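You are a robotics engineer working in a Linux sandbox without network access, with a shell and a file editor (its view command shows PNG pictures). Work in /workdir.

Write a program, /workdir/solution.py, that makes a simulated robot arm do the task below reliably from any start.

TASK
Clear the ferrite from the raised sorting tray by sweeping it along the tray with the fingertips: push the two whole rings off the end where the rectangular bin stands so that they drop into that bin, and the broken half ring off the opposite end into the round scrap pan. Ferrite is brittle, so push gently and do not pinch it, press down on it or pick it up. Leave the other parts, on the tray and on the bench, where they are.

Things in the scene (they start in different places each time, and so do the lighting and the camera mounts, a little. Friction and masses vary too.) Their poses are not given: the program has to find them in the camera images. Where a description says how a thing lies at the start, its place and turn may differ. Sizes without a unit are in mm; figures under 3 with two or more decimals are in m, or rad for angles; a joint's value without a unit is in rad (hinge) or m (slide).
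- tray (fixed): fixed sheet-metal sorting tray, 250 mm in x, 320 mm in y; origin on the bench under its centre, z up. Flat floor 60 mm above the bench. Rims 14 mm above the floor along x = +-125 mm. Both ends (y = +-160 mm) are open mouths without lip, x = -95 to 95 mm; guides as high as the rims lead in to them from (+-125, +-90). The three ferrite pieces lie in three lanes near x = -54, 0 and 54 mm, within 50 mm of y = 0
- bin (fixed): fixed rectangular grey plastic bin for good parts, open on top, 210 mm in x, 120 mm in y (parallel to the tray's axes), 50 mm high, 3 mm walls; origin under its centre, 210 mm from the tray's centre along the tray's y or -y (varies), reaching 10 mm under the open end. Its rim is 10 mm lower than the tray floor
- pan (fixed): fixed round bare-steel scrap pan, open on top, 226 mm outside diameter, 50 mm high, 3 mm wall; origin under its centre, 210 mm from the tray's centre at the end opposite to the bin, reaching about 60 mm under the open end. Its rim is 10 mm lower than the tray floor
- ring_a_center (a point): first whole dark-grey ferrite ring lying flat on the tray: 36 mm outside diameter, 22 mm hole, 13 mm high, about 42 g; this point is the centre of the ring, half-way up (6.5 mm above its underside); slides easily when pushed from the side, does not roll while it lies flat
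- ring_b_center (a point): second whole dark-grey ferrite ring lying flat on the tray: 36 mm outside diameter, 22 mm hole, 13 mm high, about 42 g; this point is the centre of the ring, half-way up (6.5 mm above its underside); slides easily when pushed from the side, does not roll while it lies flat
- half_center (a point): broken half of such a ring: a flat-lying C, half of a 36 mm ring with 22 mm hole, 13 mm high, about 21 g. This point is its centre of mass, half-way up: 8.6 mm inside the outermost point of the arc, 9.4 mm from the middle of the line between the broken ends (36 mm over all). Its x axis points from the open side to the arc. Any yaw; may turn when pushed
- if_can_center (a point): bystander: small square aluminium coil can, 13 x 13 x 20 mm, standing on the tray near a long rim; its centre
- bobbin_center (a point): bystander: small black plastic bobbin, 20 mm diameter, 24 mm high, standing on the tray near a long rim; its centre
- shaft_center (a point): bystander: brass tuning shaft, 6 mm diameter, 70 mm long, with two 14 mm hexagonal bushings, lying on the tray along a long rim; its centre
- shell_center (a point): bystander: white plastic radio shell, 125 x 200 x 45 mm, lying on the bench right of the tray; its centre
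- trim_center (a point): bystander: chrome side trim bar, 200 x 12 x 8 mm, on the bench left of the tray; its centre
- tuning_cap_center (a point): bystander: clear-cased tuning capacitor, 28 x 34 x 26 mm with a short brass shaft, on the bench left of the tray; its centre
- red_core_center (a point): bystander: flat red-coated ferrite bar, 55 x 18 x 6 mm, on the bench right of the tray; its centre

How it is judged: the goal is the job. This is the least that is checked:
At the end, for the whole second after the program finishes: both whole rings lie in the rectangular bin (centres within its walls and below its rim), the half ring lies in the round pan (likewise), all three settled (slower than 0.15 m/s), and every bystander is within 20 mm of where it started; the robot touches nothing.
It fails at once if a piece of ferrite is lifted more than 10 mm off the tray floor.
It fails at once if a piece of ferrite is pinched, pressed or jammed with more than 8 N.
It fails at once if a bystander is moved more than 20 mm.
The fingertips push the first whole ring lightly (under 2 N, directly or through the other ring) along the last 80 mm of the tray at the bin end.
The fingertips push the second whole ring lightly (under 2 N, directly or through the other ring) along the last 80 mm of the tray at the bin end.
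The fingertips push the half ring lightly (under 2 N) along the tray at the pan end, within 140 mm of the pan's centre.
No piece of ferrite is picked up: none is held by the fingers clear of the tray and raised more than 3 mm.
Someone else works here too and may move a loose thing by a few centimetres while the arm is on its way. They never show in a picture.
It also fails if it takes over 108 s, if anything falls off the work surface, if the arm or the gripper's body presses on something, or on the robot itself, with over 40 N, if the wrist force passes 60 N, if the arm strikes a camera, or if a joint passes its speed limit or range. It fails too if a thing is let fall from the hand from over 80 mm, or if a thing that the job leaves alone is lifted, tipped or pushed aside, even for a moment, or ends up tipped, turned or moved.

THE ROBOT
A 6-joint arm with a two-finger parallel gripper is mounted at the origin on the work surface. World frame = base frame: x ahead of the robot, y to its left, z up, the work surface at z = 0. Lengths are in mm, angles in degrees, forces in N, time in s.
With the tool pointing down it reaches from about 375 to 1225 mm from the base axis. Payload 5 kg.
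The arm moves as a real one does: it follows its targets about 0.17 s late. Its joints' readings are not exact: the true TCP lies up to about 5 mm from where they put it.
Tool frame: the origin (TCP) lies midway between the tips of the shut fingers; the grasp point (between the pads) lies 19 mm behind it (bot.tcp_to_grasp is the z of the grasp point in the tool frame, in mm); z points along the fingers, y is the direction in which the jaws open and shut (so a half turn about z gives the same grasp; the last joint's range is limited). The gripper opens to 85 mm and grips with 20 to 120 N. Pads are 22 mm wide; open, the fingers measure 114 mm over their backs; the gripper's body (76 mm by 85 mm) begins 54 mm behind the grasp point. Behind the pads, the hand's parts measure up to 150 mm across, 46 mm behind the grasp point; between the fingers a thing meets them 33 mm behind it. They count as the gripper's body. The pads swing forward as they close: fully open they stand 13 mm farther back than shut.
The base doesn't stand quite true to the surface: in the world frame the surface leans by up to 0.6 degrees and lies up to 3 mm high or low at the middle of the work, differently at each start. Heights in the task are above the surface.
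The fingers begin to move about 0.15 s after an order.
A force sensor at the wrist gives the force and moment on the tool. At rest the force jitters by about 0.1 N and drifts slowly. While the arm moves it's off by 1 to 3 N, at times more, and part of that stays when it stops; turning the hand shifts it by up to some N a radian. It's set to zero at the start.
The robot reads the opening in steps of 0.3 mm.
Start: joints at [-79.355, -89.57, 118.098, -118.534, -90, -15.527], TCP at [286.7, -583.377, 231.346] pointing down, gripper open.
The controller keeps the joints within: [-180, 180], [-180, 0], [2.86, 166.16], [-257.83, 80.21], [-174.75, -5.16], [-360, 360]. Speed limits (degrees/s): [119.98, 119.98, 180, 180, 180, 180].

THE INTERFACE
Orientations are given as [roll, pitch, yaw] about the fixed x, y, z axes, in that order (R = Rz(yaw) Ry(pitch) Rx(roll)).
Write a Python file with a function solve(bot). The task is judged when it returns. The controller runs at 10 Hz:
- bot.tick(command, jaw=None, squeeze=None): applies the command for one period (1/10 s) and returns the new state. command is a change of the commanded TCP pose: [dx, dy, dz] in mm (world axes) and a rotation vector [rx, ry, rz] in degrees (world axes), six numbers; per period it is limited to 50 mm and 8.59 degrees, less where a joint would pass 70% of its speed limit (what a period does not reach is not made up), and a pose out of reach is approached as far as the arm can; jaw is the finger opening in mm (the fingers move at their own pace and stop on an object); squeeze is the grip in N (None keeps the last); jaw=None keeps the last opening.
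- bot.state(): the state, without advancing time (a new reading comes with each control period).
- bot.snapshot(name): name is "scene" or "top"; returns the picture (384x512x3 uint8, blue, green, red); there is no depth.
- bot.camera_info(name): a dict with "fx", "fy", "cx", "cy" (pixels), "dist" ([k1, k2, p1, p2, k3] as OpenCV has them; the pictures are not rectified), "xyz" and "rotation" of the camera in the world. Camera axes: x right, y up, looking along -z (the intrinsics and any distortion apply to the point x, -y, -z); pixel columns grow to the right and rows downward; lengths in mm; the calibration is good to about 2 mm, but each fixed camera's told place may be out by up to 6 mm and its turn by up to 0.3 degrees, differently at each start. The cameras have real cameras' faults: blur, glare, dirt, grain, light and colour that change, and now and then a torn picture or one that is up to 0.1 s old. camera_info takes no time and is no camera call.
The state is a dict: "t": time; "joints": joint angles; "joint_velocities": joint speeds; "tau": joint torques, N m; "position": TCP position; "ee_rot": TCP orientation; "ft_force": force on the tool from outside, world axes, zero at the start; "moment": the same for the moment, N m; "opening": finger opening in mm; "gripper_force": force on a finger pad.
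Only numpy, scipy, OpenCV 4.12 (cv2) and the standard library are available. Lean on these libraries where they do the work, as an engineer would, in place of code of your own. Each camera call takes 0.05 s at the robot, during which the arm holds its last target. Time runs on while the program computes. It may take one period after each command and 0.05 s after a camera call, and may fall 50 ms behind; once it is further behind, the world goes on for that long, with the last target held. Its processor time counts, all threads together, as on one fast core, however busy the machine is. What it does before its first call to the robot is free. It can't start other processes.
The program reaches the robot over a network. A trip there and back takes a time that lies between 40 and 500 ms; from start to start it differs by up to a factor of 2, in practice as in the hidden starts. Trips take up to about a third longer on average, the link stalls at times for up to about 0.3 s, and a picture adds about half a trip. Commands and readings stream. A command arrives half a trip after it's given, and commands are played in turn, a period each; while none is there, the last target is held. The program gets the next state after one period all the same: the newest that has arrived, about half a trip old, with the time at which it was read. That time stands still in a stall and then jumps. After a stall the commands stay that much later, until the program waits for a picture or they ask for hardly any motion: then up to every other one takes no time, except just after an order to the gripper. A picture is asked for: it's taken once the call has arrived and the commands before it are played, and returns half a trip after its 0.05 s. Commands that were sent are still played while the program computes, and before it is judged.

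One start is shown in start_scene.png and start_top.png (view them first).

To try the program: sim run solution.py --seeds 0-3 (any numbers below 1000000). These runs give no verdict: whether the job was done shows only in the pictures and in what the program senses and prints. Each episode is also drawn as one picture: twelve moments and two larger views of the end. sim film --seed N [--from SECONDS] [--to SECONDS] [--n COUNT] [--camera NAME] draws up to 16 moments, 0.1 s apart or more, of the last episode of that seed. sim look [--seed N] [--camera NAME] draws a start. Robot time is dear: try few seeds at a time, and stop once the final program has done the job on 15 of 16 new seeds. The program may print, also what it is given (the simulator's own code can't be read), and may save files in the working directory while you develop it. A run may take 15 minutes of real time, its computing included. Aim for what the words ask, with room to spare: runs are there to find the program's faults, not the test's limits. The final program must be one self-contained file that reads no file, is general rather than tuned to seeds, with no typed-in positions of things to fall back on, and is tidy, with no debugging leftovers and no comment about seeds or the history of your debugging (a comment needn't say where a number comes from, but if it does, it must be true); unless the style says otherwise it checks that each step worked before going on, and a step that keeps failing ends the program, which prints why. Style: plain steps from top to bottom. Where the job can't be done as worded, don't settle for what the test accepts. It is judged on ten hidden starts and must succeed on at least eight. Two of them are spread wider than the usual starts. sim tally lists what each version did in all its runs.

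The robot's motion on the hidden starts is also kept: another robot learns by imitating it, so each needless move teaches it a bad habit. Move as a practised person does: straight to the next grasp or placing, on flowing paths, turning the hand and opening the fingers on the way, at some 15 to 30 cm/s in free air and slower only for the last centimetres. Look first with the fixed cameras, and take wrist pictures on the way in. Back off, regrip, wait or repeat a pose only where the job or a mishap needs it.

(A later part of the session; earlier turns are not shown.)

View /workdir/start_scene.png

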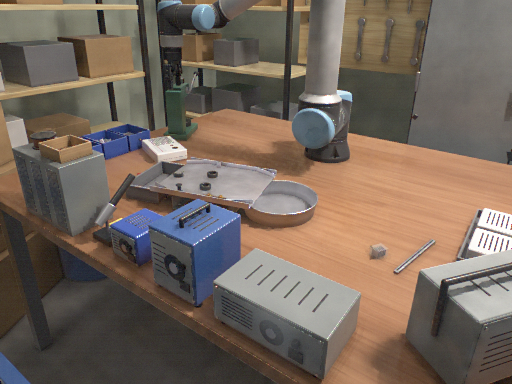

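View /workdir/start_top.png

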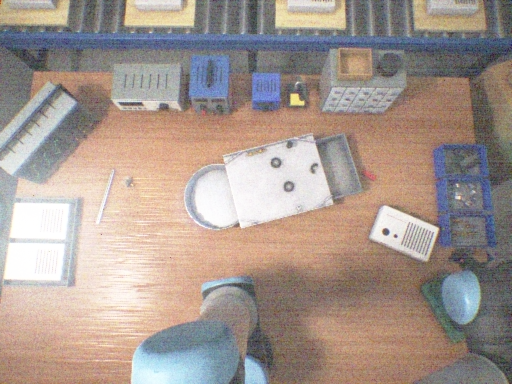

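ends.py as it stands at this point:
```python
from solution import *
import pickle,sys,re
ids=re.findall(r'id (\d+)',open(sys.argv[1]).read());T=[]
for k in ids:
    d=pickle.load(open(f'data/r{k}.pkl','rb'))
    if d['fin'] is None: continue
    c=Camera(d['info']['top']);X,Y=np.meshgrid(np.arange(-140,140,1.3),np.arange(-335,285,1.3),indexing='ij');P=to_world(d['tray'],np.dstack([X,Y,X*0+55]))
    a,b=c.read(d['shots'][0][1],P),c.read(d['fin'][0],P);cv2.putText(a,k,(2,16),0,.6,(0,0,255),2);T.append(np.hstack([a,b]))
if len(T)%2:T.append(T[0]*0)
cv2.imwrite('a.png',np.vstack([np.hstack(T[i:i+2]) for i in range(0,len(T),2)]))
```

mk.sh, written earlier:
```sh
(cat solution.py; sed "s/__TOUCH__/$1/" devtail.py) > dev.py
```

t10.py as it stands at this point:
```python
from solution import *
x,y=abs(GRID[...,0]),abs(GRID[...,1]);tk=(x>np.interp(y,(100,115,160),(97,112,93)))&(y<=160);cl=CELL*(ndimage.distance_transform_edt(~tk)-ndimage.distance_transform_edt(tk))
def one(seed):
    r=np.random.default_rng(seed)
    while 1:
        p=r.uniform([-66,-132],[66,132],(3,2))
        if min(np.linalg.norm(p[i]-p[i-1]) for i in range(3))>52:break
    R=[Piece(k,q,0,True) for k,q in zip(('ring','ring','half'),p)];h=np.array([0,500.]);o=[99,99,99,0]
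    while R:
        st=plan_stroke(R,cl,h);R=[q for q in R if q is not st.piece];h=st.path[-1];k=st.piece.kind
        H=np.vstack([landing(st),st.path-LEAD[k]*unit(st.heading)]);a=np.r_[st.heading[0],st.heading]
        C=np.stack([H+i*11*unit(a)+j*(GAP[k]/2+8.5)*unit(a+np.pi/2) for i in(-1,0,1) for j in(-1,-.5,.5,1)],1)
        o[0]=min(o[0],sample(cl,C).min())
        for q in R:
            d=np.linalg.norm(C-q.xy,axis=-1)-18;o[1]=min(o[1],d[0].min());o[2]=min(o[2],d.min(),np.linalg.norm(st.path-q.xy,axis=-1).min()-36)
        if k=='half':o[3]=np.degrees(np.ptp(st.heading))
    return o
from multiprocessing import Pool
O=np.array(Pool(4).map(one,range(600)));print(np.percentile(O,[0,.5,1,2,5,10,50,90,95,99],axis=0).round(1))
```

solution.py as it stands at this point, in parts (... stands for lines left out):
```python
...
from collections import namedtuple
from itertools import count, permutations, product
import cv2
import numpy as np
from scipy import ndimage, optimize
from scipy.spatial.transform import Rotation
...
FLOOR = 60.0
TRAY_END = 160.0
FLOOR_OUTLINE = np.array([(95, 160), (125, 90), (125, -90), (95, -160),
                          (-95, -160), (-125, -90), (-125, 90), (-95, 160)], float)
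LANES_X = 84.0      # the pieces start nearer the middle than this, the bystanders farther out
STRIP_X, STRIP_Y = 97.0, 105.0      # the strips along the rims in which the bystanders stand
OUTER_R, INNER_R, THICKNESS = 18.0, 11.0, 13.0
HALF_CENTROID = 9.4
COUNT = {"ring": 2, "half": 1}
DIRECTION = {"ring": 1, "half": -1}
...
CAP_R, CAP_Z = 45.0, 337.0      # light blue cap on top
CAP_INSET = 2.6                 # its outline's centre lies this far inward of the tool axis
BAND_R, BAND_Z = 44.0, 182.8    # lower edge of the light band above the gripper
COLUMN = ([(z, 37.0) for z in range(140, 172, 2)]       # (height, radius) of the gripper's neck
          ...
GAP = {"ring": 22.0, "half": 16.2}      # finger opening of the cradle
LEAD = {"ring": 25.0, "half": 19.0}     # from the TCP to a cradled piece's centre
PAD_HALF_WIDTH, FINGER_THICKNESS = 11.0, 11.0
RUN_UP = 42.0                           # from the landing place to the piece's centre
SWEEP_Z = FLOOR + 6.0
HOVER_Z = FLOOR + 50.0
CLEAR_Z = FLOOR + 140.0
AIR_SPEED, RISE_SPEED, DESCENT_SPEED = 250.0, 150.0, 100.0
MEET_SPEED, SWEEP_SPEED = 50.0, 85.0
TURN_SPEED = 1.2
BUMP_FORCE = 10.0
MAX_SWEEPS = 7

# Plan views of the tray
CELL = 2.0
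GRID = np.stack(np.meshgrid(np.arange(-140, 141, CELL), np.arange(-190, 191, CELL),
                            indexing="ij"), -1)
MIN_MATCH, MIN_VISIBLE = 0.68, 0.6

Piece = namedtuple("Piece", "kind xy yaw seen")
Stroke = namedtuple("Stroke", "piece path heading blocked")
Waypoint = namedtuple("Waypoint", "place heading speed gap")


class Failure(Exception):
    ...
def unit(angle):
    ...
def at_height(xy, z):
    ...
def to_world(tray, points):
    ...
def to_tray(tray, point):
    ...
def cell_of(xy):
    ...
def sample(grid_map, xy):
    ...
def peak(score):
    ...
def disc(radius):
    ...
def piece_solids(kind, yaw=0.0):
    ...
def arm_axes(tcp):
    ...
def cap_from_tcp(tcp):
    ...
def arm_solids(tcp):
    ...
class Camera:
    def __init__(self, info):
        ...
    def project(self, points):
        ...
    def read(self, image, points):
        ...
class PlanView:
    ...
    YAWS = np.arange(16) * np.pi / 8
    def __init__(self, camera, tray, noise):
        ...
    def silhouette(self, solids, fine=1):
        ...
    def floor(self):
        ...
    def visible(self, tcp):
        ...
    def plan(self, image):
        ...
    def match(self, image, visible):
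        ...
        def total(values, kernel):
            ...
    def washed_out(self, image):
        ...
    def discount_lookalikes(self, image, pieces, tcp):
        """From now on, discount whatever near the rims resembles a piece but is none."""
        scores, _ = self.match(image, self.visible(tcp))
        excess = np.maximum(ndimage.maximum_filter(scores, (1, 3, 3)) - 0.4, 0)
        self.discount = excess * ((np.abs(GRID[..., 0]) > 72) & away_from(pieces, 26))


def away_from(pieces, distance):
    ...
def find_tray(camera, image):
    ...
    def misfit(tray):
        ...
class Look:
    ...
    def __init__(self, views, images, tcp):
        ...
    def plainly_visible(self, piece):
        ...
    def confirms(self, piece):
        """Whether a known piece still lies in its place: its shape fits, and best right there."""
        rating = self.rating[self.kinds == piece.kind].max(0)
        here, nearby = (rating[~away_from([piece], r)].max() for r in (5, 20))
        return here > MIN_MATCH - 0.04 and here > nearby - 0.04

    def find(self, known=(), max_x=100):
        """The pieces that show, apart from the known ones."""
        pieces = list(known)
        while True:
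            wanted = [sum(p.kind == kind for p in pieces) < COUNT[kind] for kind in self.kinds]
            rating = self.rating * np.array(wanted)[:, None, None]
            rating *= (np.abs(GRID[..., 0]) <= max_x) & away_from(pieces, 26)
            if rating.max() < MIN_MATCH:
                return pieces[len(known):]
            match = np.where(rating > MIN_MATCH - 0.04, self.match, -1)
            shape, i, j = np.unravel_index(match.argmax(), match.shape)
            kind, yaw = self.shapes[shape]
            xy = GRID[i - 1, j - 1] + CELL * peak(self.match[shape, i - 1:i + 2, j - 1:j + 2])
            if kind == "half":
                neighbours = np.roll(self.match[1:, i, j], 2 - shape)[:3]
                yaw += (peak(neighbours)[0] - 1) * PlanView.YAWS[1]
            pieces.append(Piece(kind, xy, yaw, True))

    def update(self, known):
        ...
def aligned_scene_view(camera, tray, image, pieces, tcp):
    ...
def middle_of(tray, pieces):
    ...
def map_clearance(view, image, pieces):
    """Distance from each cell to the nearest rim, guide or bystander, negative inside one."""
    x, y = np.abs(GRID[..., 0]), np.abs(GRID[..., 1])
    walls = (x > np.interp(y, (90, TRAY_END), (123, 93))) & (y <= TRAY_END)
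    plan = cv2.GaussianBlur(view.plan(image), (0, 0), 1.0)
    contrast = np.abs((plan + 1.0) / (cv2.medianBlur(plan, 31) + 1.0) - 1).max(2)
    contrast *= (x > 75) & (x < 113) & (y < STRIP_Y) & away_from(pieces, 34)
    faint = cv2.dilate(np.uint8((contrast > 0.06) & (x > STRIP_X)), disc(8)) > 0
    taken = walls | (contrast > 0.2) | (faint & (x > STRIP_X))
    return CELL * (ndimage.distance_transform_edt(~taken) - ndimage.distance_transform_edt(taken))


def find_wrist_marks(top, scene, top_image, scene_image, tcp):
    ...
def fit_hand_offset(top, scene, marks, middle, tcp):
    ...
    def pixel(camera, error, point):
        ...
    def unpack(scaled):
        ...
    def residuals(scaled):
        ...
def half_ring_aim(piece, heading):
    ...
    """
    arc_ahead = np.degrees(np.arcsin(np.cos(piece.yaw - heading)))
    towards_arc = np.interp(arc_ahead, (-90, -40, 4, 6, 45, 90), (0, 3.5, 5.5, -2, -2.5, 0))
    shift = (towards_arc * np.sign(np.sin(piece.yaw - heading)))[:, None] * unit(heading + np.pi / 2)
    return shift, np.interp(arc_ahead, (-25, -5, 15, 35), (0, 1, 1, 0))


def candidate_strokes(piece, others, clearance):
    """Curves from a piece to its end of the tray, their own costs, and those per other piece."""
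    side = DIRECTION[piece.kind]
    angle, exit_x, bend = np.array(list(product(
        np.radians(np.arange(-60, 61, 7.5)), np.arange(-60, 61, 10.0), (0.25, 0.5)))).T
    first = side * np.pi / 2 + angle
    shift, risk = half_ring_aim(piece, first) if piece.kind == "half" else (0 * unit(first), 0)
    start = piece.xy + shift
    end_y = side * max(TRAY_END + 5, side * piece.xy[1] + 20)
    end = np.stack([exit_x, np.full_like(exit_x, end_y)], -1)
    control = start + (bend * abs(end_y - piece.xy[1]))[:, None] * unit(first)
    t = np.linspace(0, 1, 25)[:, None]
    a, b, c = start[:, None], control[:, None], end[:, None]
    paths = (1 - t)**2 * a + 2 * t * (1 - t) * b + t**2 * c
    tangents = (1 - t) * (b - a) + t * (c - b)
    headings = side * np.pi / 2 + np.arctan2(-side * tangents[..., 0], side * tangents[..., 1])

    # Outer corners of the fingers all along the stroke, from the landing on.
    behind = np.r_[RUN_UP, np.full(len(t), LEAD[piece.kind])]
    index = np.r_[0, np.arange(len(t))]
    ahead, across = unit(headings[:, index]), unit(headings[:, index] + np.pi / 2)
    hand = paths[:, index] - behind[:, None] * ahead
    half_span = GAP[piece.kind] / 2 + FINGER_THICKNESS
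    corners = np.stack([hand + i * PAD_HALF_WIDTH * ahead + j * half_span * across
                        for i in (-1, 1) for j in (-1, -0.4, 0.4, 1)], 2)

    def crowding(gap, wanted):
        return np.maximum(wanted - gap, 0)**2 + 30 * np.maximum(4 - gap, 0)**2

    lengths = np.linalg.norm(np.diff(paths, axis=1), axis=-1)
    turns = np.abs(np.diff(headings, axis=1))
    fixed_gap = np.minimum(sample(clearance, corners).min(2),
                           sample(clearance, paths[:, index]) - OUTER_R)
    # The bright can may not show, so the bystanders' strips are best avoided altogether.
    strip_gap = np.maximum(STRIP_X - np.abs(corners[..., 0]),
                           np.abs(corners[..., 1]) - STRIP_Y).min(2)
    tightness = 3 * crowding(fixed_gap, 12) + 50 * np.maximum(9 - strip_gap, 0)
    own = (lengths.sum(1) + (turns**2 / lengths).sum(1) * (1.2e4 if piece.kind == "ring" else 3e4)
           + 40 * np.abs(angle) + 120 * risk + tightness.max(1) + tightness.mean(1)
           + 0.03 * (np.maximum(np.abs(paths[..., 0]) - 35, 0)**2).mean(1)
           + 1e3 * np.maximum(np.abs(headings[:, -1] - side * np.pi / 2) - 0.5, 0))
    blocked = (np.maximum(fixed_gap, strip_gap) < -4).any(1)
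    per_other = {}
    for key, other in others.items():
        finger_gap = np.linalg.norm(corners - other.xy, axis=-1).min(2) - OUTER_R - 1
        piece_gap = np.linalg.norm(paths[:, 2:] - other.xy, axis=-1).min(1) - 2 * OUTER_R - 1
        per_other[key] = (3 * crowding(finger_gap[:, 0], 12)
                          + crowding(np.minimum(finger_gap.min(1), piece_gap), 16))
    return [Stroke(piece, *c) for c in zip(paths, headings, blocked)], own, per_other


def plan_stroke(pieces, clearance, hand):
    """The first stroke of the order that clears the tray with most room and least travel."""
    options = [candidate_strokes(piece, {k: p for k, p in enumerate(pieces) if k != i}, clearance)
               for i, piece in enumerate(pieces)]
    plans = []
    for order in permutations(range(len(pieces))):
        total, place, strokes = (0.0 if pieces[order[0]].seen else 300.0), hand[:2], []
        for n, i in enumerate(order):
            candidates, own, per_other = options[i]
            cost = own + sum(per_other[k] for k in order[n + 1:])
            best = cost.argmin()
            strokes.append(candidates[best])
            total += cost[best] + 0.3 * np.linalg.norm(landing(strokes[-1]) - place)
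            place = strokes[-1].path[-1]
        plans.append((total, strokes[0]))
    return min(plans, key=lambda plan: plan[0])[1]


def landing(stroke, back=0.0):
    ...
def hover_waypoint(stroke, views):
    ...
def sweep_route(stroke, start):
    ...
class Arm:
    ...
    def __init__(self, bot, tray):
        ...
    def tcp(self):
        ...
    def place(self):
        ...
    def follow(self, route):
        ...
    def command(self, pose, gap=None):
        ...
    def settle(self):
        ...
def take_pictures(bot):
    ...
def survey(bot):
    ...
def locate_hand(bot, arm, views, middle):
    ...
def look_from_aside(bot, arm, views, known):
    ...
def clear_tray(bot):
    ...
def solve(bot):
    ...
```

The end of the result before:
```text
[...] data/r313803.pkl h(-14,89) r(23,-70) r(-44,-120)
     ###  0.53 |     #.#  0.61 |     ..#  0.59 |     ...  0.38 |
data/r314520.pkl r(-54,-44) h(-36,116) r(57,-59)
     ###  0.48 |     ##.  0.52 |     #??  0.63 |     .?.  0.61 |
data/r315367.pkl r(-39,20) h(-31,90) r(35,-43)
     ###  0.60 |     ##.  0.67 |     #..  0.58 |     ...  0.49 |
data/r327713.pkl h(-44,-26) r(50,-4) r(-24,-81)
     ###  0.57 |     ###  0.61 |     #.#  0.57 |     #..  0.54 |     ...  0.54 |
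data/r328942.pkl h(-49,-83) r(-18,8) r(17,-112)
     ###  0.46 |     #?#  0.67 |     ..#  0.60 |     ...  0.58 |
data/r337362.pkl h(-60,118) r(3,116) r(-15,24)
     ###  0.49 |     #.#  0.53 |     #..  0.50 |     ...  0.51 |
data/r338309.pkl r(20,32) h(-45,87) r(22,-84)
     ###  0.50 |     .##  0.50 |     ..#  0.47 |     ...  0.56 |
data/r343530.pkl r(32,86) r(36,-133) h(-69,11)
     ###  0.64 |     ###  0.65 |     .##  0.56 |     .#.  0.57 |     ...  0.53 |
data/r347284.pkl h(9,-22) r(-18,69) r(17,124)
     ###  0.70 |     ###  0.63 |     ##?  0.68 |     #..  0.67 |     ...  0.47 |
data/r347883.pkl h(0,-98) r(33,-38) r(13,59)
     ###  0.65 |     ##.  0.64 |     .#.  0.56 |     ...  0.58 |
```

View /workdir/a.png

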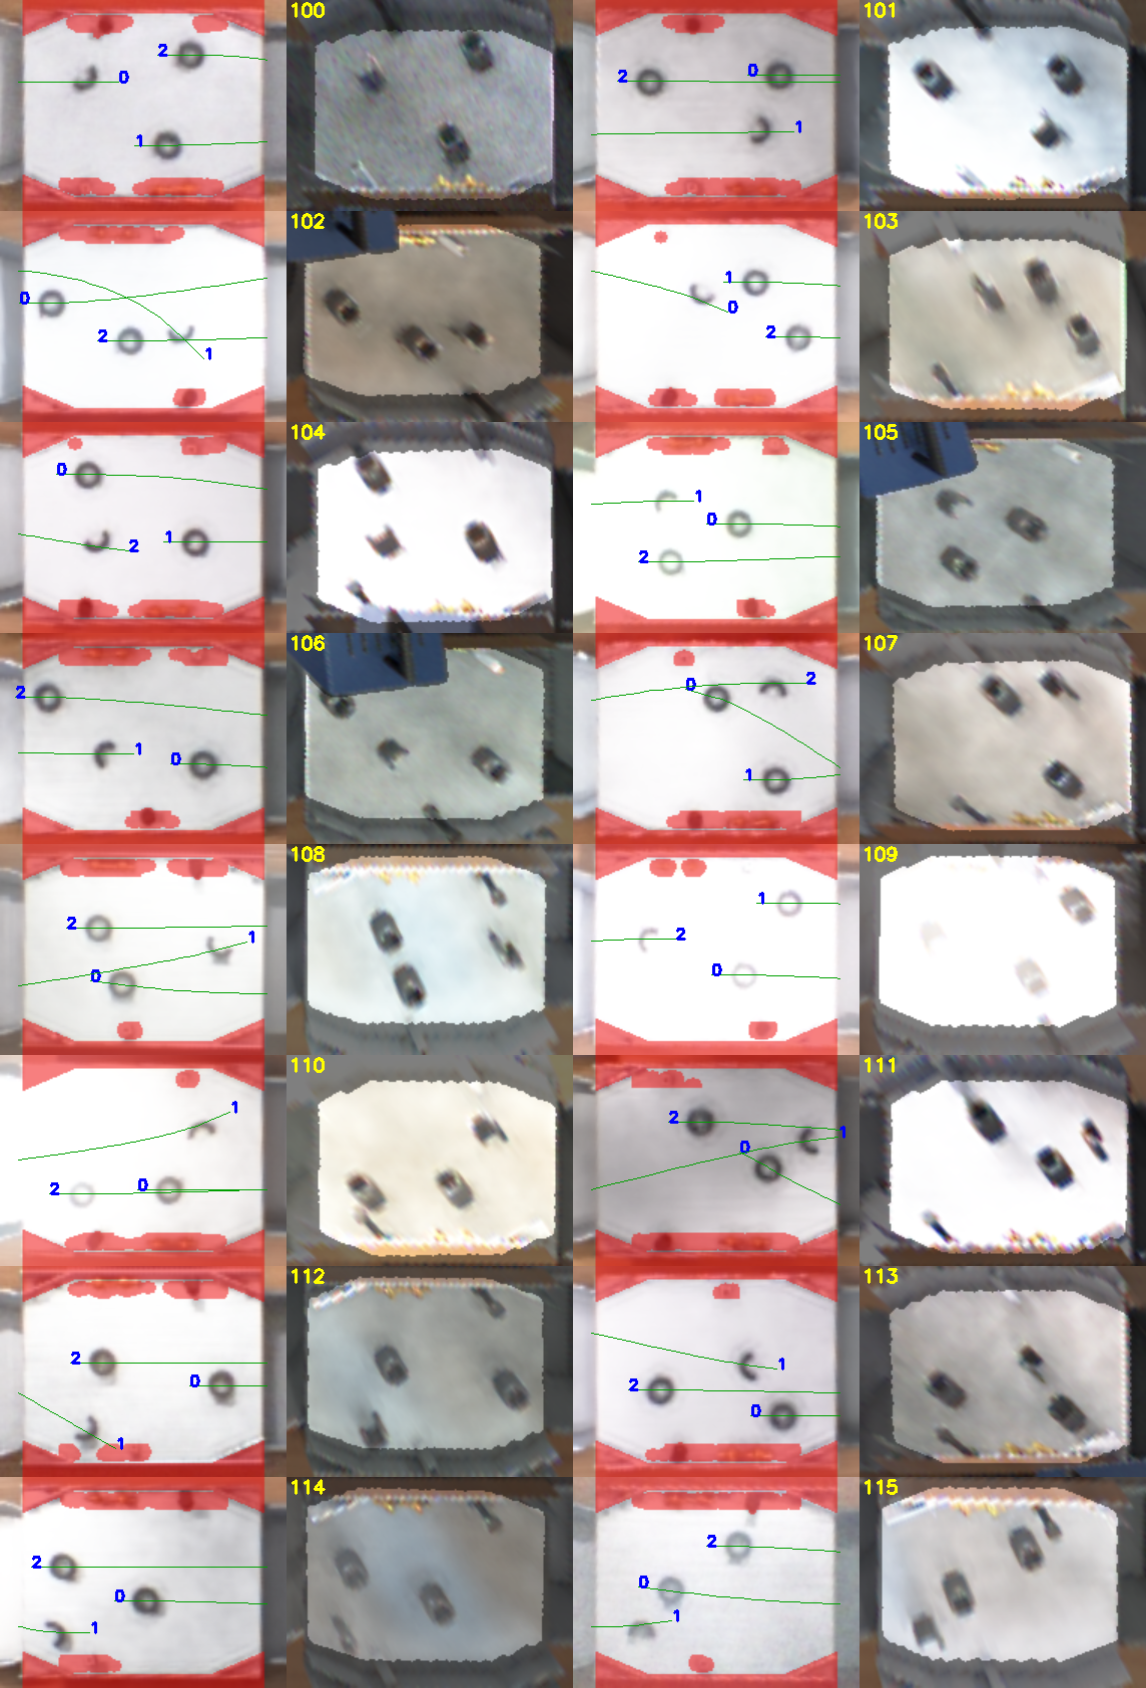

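```bash
cd /workdir; python3 - <<'E'
s=open('solution.py').read()
s=s.replace("MIN_MATCH, MIN_VISIBLE = 0.68, 0.6","NEW_MATCH, KNOWN_MATCH = 0.73, 0.64     # correlation needed to find a piece, and to confirm one\nMIN_VISIBLE = 0.6")
s=s.replace("here > MIN_MATCH - 0.04","here > KNOWN_MATCH").replace("rating.max() < MIN_MATCH","rating.max() < NEW_MATCH").replace("rating > MIN_MATCH - 0.04","rating > NEW_MATCH - 0.04")
s=s.replace("> 72) & away_from(pieces, 26)","> 55) & away_from(pieces, 26)")
open('solution.py','w').write(s)
E
cat > t13.py <<'E'
from solution import *
import pickle,re,sys
exec(open('cal.py').read().split('D=[]')[0])
ids=re.findall(r'id (\d+)',open('outs.txt').read());out=[]
for sd in (112,114,100,118,126,122):
    info,ims=pickle.load(open(f'data/s{ids[sd-100]}.pkl','rb'));tray,(tv,sv),P,cl=survey(B(info,{k:v[0] for k,v in ims.items()}))
    a=cv2.resize(tv.plan(ims['top'][0]),None,fx=3.4,fy=3.4,interpolation=cv2.INTER_CUBIC);px=lambda q:np.int32((cell_of(q)[...,::-1]+.5)*3.4)
    cs,_=cv2.findContours(np.uint8(cv2.resize(cl,None,fx=3.4,fy=3.4)<0),cv2.RETR_LIST,1);cv2.drawContours(a,cs,-1,(0,0,255))
    R=list(P);h=to_tray(tray,[286,-583,231]);print(sd,[(p.kind,p.xy.round()) for p in P])
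    while R:
        st=plan_stroke(R,cl,h);R=[q for q in R if q is not st.piece];h=st.path[-1];k=st.piece.kind
        H=np.vstack([landing(st),st.path-LEAD[k]*unit(st.heading)]);A=np.r_[st.heading[0],st.heading]
        for p,t in list(zip(H,A))[::4]:
            cv2.polylines(a,[px(np.array([p+i*11*unit(t)+j*(GAP[k]/2+8.5)*unit(t+np.pi/2) for i,j in((-1,-1),(-1,1),(1,1),(1,-1))]))],True,(0,150,0) if k=='ring' else (255,0,0))
        print(k,st.blocked)
    out.append(a)
cv2.imwrite('a.png',np.vstack([np.hstack(out[:3]),np.hstack(out[3:])]))
E
python3 t13.py
```

View /workdir/a.png

```text
112 [('half', array([ 83., -73.])), ('ring', array([ 21., 105.])), ('ring', array([-10., -54.]))]
ring False
half True
ring False
114 [('ring', array([ -19., -106.])), ('ring', array([26.,  5.])), ('half', array([  69., -112.]))]
ring False
half False
ring False
100 [('half', array([-33., -74.])), ('ring', array([55., 32.])), ('ring', array([-67.,  62.]))]
half False
ring False
ring False
118 [('half', array([-65., -94.])), ('ring', array([12., 10.])), ('ring', array([ -7., -53.]))]
ring False
half False
ring False
126 [('ring', array([ 60., 115.])), ('half', array([-79.,  -5.])), ('ring', array([-42., -63.]))]
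ring False
ring False
half False
122 [('ring', array([-70., -93.])), ('ring', array([-51., -13.])), ('half', array([53., 41.]))]
ring False
half False
ring False
```

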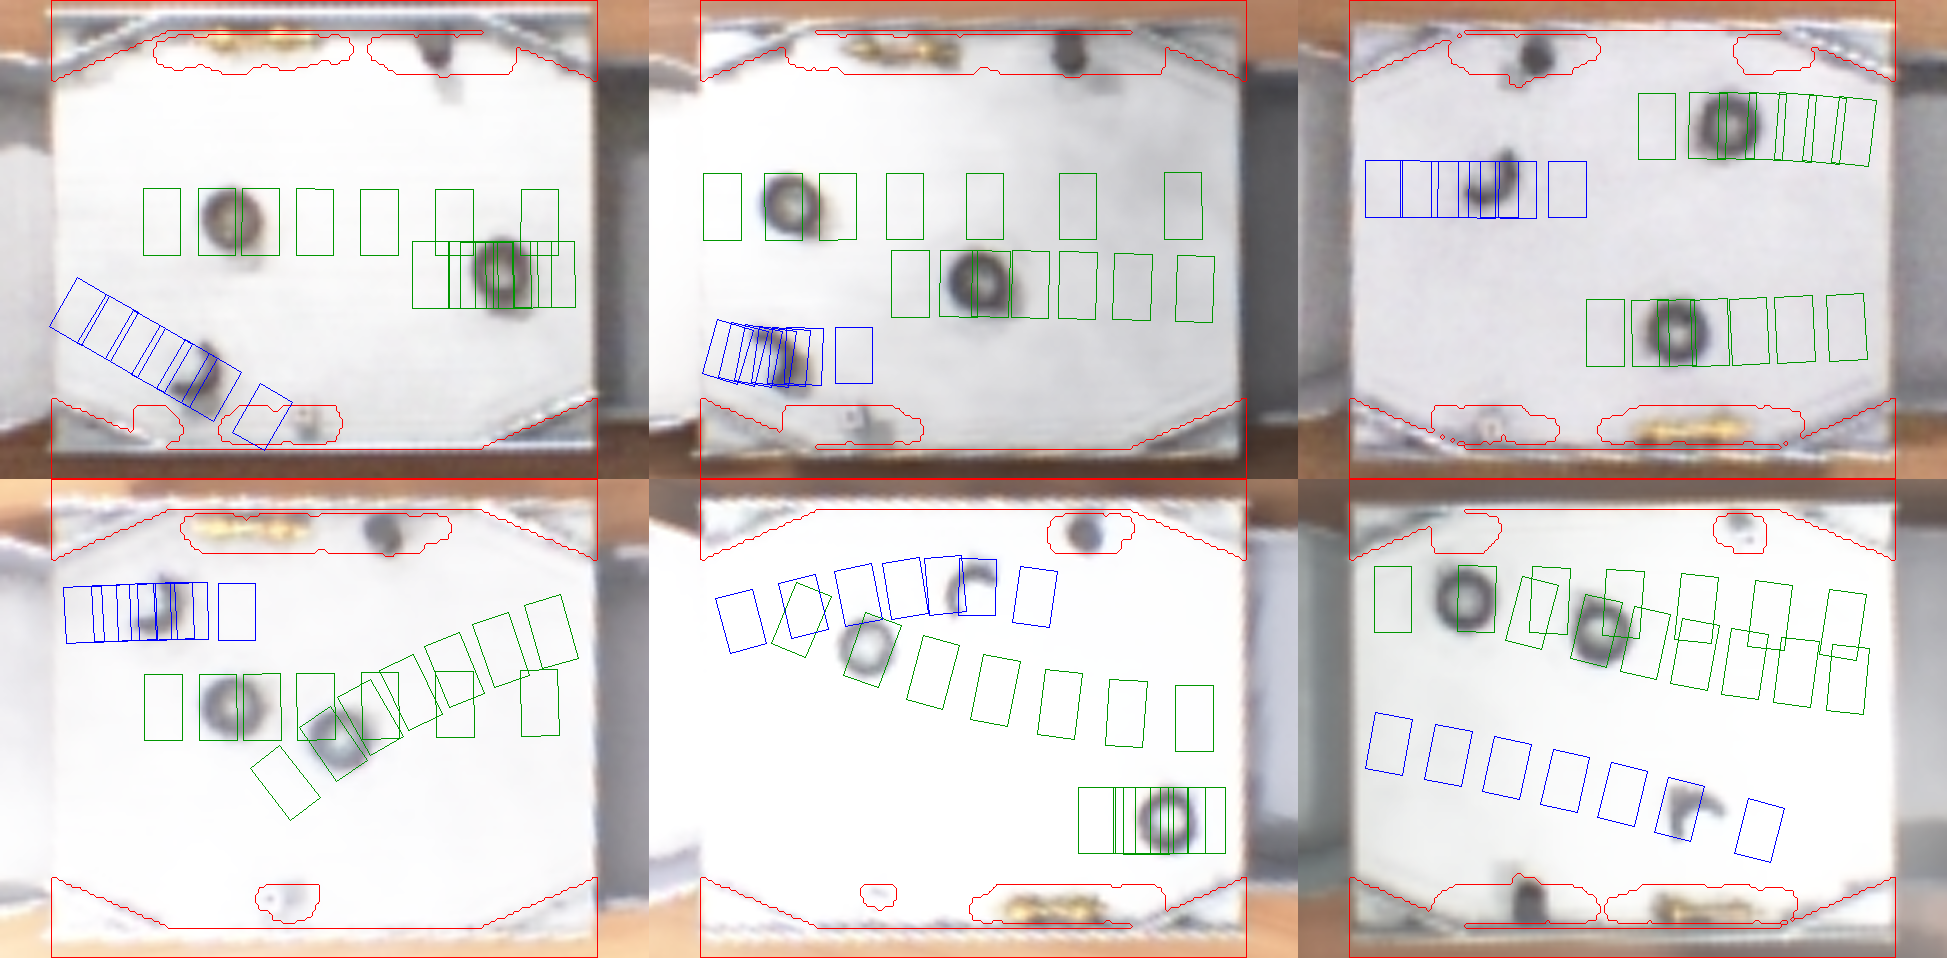

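```bash
cd /workdir; cat > edit9.py <<'E'
s=open('solution.py').read()
def rep(a,b):
    global s
    assert a in s,a
    s=s.replace(a,b)
def sub(a,b,new):
    global s
    i=s.index(a);j=s.index(b,i) if b else len(s);s=s[:i]+new+s[j:]
rep("(x > STRIP_X)), disc(8))","(x > STRIP_X)), disc(4))")
rep("(faint & (x > STRIP_X))","(faint & (x > STRIP_X + 2))")
sub("def candidate_strokes","def plan_stroke",'''def candidate_curves(piece):
    """Paths of the piece to its end of the tray, headings along them, and how awkward each is."""
    side = DIRECTION[piece.kind]
    insets = (0, 5) if abs(piece.xy[0]) > 60 else (0,)
    angle, exit_x, bend, inset = np.array(list(product(
        np.radians(np.arange(-60, 61, 7.5)), np.arange(-60, 61, 10.0), (0.25, 0.5), insets))).T
    first = side * np.pi / 2 + angle
    aim, risk = half_ring_aim(piece, first) if piece.kind == "half" else (0, 0)
    start = piece.xy + aim - np.outer(inset, (np.sign(piece.xy[0]), 0))
    end_y = side * max(TRAY_END + 5, side * piece.xy[1] + 20)
    end = np.stack([exit_x, np.full_like(exit_x, end_y)], -1)
    control = start + (bend * abs(end_y - piece.xy[1]))[:, None] * unit(first)

    t = np.linspace(0, 1, 25)[:, None]
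    a, b, c = start[:, None], control[:, None], end[:, None]
    paths = (1 - t)**2 * a + 2 * t * (1 - t) * b + t**2 * c
    tangents = (1 - t) * (b - a) + t * (c - b)
    slants = np.arctan2(-side * tangents[..., 0], side * tangents[..., 1])
    lengths = np.linalg.norm(np.diff(paths, axis=1), axis=-1)
    bending = (np.diff(slants, axis=1)**2 / lengths).sum(1)
    cost = (lengths.sum(1) + bending * (1.2e4 if piece.kind == "ring" else 3e4)
            + 40 * np.abs(angle) + 120 * risk + inset * (25 + 60 * risk)
            + 0.03 * (np.maximum(np.abs(paths[..., 0]) - 35, 0)**2).mean(1)
            + 1e3 * np.maximum(np.abs(slants[:, -1]) - 0.5, 0))
    return paths, side * np.pi / 2 + slants, cost


def candidate_strokes(piece, others, clearance):
    """Strokes for a piece, their own costs, and the cost that each other piece adds."""
    def crowding(gap, wanted):
        return np.maximum(wanted - gap, 0)**2 + 30 * np.maximum(4 - gap, 0)**2

    # Points round the fingers all along the stroke, from the landing on.
    paths, headings, cost = candidate_curves(piece)
    index = np.r_[0, np.arange(paths.shape[1])]
    behind = np.r_[RUN_UP, np.full(paths.shape[1], LEAD[piece.kind])]
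    ahead, across = unit(headings[:, index]), unit(headings[:, index] + np.pi / 2)
    hand = paths[:, index] - behind[:, None] * ahead
    half_span = GAP[piece.kind] / 2 + FINGER_THICKNESS
    fingers = np.stack([hand + i * PAD_HALF_WIDTH * ahead + j * half_span * across
                        for i in (-1, 1) for j in (-1, -0.4, 0.4, 1)], 2)

    # The bright can may not show, so the bystanders' strips are best avoided altogether.
    finger_gap = sample(clearance, fingers).min(2)
    piece_gap = sample(clearance, paths[:, index]) - OUTER_R
    strip_gap = np.maximum(STRIP_X - np.abs(fingers[..., 0]),
                           np.abs(fingers[..., 1]) - STRIP_Y).min(2)
    tightness = (2 * crowding(finger_gap, 12) + crowding(piece_gap + 6, 12)
                 + 35 * np.maximum(9 - strip_gap, 0) + 10 * np.minimum(strip_gap, 0)**2)
    blocked = (np.maximum(finger_gap, strip_gap) < -4).any(1)
    cost += tightness.max(1) + tightness.mean(1) + 1e5 * blocked

    per_other = {}
    for key, other in others.items():
        to_fingers = np.linalg.norm(fingers - other.xy, axis=-1).min(2) - OUTER_R - 1
        to_piece = np.linalg.norm(paths[:, 2:] - other.xy, axis=-1).min(1) - 2 * OUTER_R - 1
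        per_other[key] = (3 * crowding(to_fingers[:, 0], 12)
                          + crowding(np.minimum(to_fingers.min(1), to_piece), 16))
    return [Stroke(piece, *curve) for curve in zip(paths, headings, blocked)], cost, per_other


''')
open('solution.py','w').write(s)
E
python3 edit9.py; python3 t13.py; sed -i 's/r.uniform(\[-66,-132\],\[66,132\]/r.uniform([-72,-132],[72,132]/' t10.py; python3 t10.py; sh mk.sh False; (for s in 112 126 118 122; do sim run dev.py --seeds $s; done) | tee out4.txt; cp a.png c.png; python3 ends.py out4.txt
```

View /workdir/c.png

View /workdir/a.png

```text
112 [('half', array([ 83., -73.])), ('ring', array([ 21., 105.])), ('ring', array([-10., -54.]))]
ring False
half False
ring False
114 [('ring', array([ -19., -106.])), ('ring', array([26.,  5.])), ('half', array([  69., -112.]))]
ring False
half False
ring False
100 [('half', array([-33., -74.])), ('ring', array([55., 32.])), ('ring', array([-67.,  62.]))]
half False
ring False
ring False
118 [('half', array([-65., -94.])), ('ring', array([12., 10.])), ('ring', array([ -7., -53.]))]
ring False
half False
ring False
126 [('ring', array([ 60., 115.])), ('half', array([-79.,  -5.])), ('ring', array([-42., -63.]))]
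ring False
ring False
half False
122 [('ring', array([-70., -93.])), ('ring', array([-51., -13.])), ('half', array([53., 41.]))]
ring False
half False
ring False
[[-2.6  6.2 -5.9  0. ]
 [ 1.5 10.  -1.5  0.3]
 [ 3.7 11.2 -0.6  0.3]
 [ 6.2 11.9  4.2  0.6]
 [ 8.6 13.7  7.4  1.3]
 [10.7 15.8 10.5  2.1]
 [15.1 38.4 18.5  9.6]
 [22.3 73.8 47.3 26.5]
 [26.2 89.3 60.1 35.7]
 [35.  99.  71.1 50.8]]
seed 112: ran (27.36 s, 1.66 s of it while the program computed)
  peaks (forces smoothed over 0.04 s; joint_speed as a share of its limit): {'wrist_N': 1.35, 'joint_speed': 0.29}
  printed:
    tray [564.56 110.88   3.15] offset [0.2 2.8 4.9]
    6.8 half(83,-73) ring(21,105) ring(-10,-54) -> half(83,-73) ring(21,105) ring(-10,-54)
       sweep ring [ 21. 105.] [ 20. 165.] [90. 91.] rel 0
    11.8 half(83,-73) ring(-10,-54) -> half(83,-73) ring(-10,-54)
       sweep half [ 81. -72.] [  60. -165.] [ -82. -109.] rel -43
    16.8 ring(-10,-54) -> ring(-10,-54)
       sweep ring [-10. -54.] [-10. 165.] [90. 90.] rel 0
    23.0  -> 
    The tray is clear.
    id 298945 t 23.0
seed 112 drawn, picture: /workdir/pics/film_60_112.png
1 run
seed 126: ran (26.4 s, 1.25 s of it while the program computed)
  peaks (forces smoothed over 0.04 s; joint_speed as a share of its limit): {'wrist_N': 2.25, 'joint_speed': 0.26}
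  printed:
    tray [5.1574e+02 1.2238e+02 2.9000e-01] offset [ 3.8 -5.1  4.1]
    5.6 ring(60,115) half(-79,-5) ring(-42,-63) -> ring(60,115) half(-79,-5) ring(-42,-63)
       sweep ring [-42. -63.] [  0. 165.] [68. 91.] rel 23
    12.1 ring(60,115) half(-79,-5) -> ring(60,115) half(-79,-5)
       sweep ring [ 60. 115.] [ 60. 165.] [90. 90.] rel 0
    16.6 half(-79,-5) -> half(-79,-5)
       sweep half [-71.  -5.] [ -60. -165.] [-90. -82.] rel 47
    22.1  -> 
    The tray is clear.
    id 319652 t 22.125
seed 126 drawn, picture: /workdir/pics/film_61_126.png
1 run
seed 118: ran (29.8 s, 1.63 s of it while the program computed)
  peaks (forces smoothed over 0.04 s; joint_speed as a share of its limit): {'wrist_N': 1.3, 'joint_speed': 0.28}
  printed:
    tray [562.09 149.04   2.97] offset [1.2 1.2 0.2]
    7.5 half(-65,-94) ring(12,10) ring(-7,-53) -> half(-65,-94) ring(12,10) ring(-7,-53)
       sweep ring [12. 10.] [-60. 165.] [128. 105.] rel -38
    14.0 half(-65,-94) ring(-7,-53) -> half(-65,-94) ring(-7,-53)
       sweep half [-63. -94.] [ -60. -165.] [-90. -87.] rel -62
    18.7 ring(-7,-53) -> ring(-7,-53)
       sweep ring [ -7. -53.] [-10. 165.] [90. 91.] rel 0
    25.1  -> 
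    The tray is clear.
    id 314718 t 25.125
seed 118 drawn, picture: /workdir/pics/film_62_118.png
1 run
seed 122: ran (31.39 s, 1.43 s of it while the program computed)
  peaks (forces smoothed over 0.04 s; joint_speed as a share of its limit): {'wrist_N': 1.86, 'joint_speed': 0.27}
  printed:
    tray [ 6.3089e+02 -1.9090e+01 -6.0000e-02] offset [-3.9 -4.7  1.7]
    6.4 ring(-70,-93) ring(-51,-13) half(53,41) -> ring(-70,-93) ring(-51,-13) half(53,41)
       sweep ring [-51. -13.] [-20. 165.] [75. 85.] rel 15
    12.4 ring(-70,-93) half(53,41) -> ring(-70,-93) half(53,41)
       sweep half [55. 40.] [  10. -165.] [-105. -100.] rel 40
    19.0 ring(-70,-93) -> ring(-70,-93)
       sweep ring [-65. -93.] [-40. 165.] [90. 79.] rel 0
    25.8  -> 
    The tray is clear.
    id 304765 t 25.8417
seed 122 drawn, picture: /workdir/pics/film_63_122.png
1 run
```

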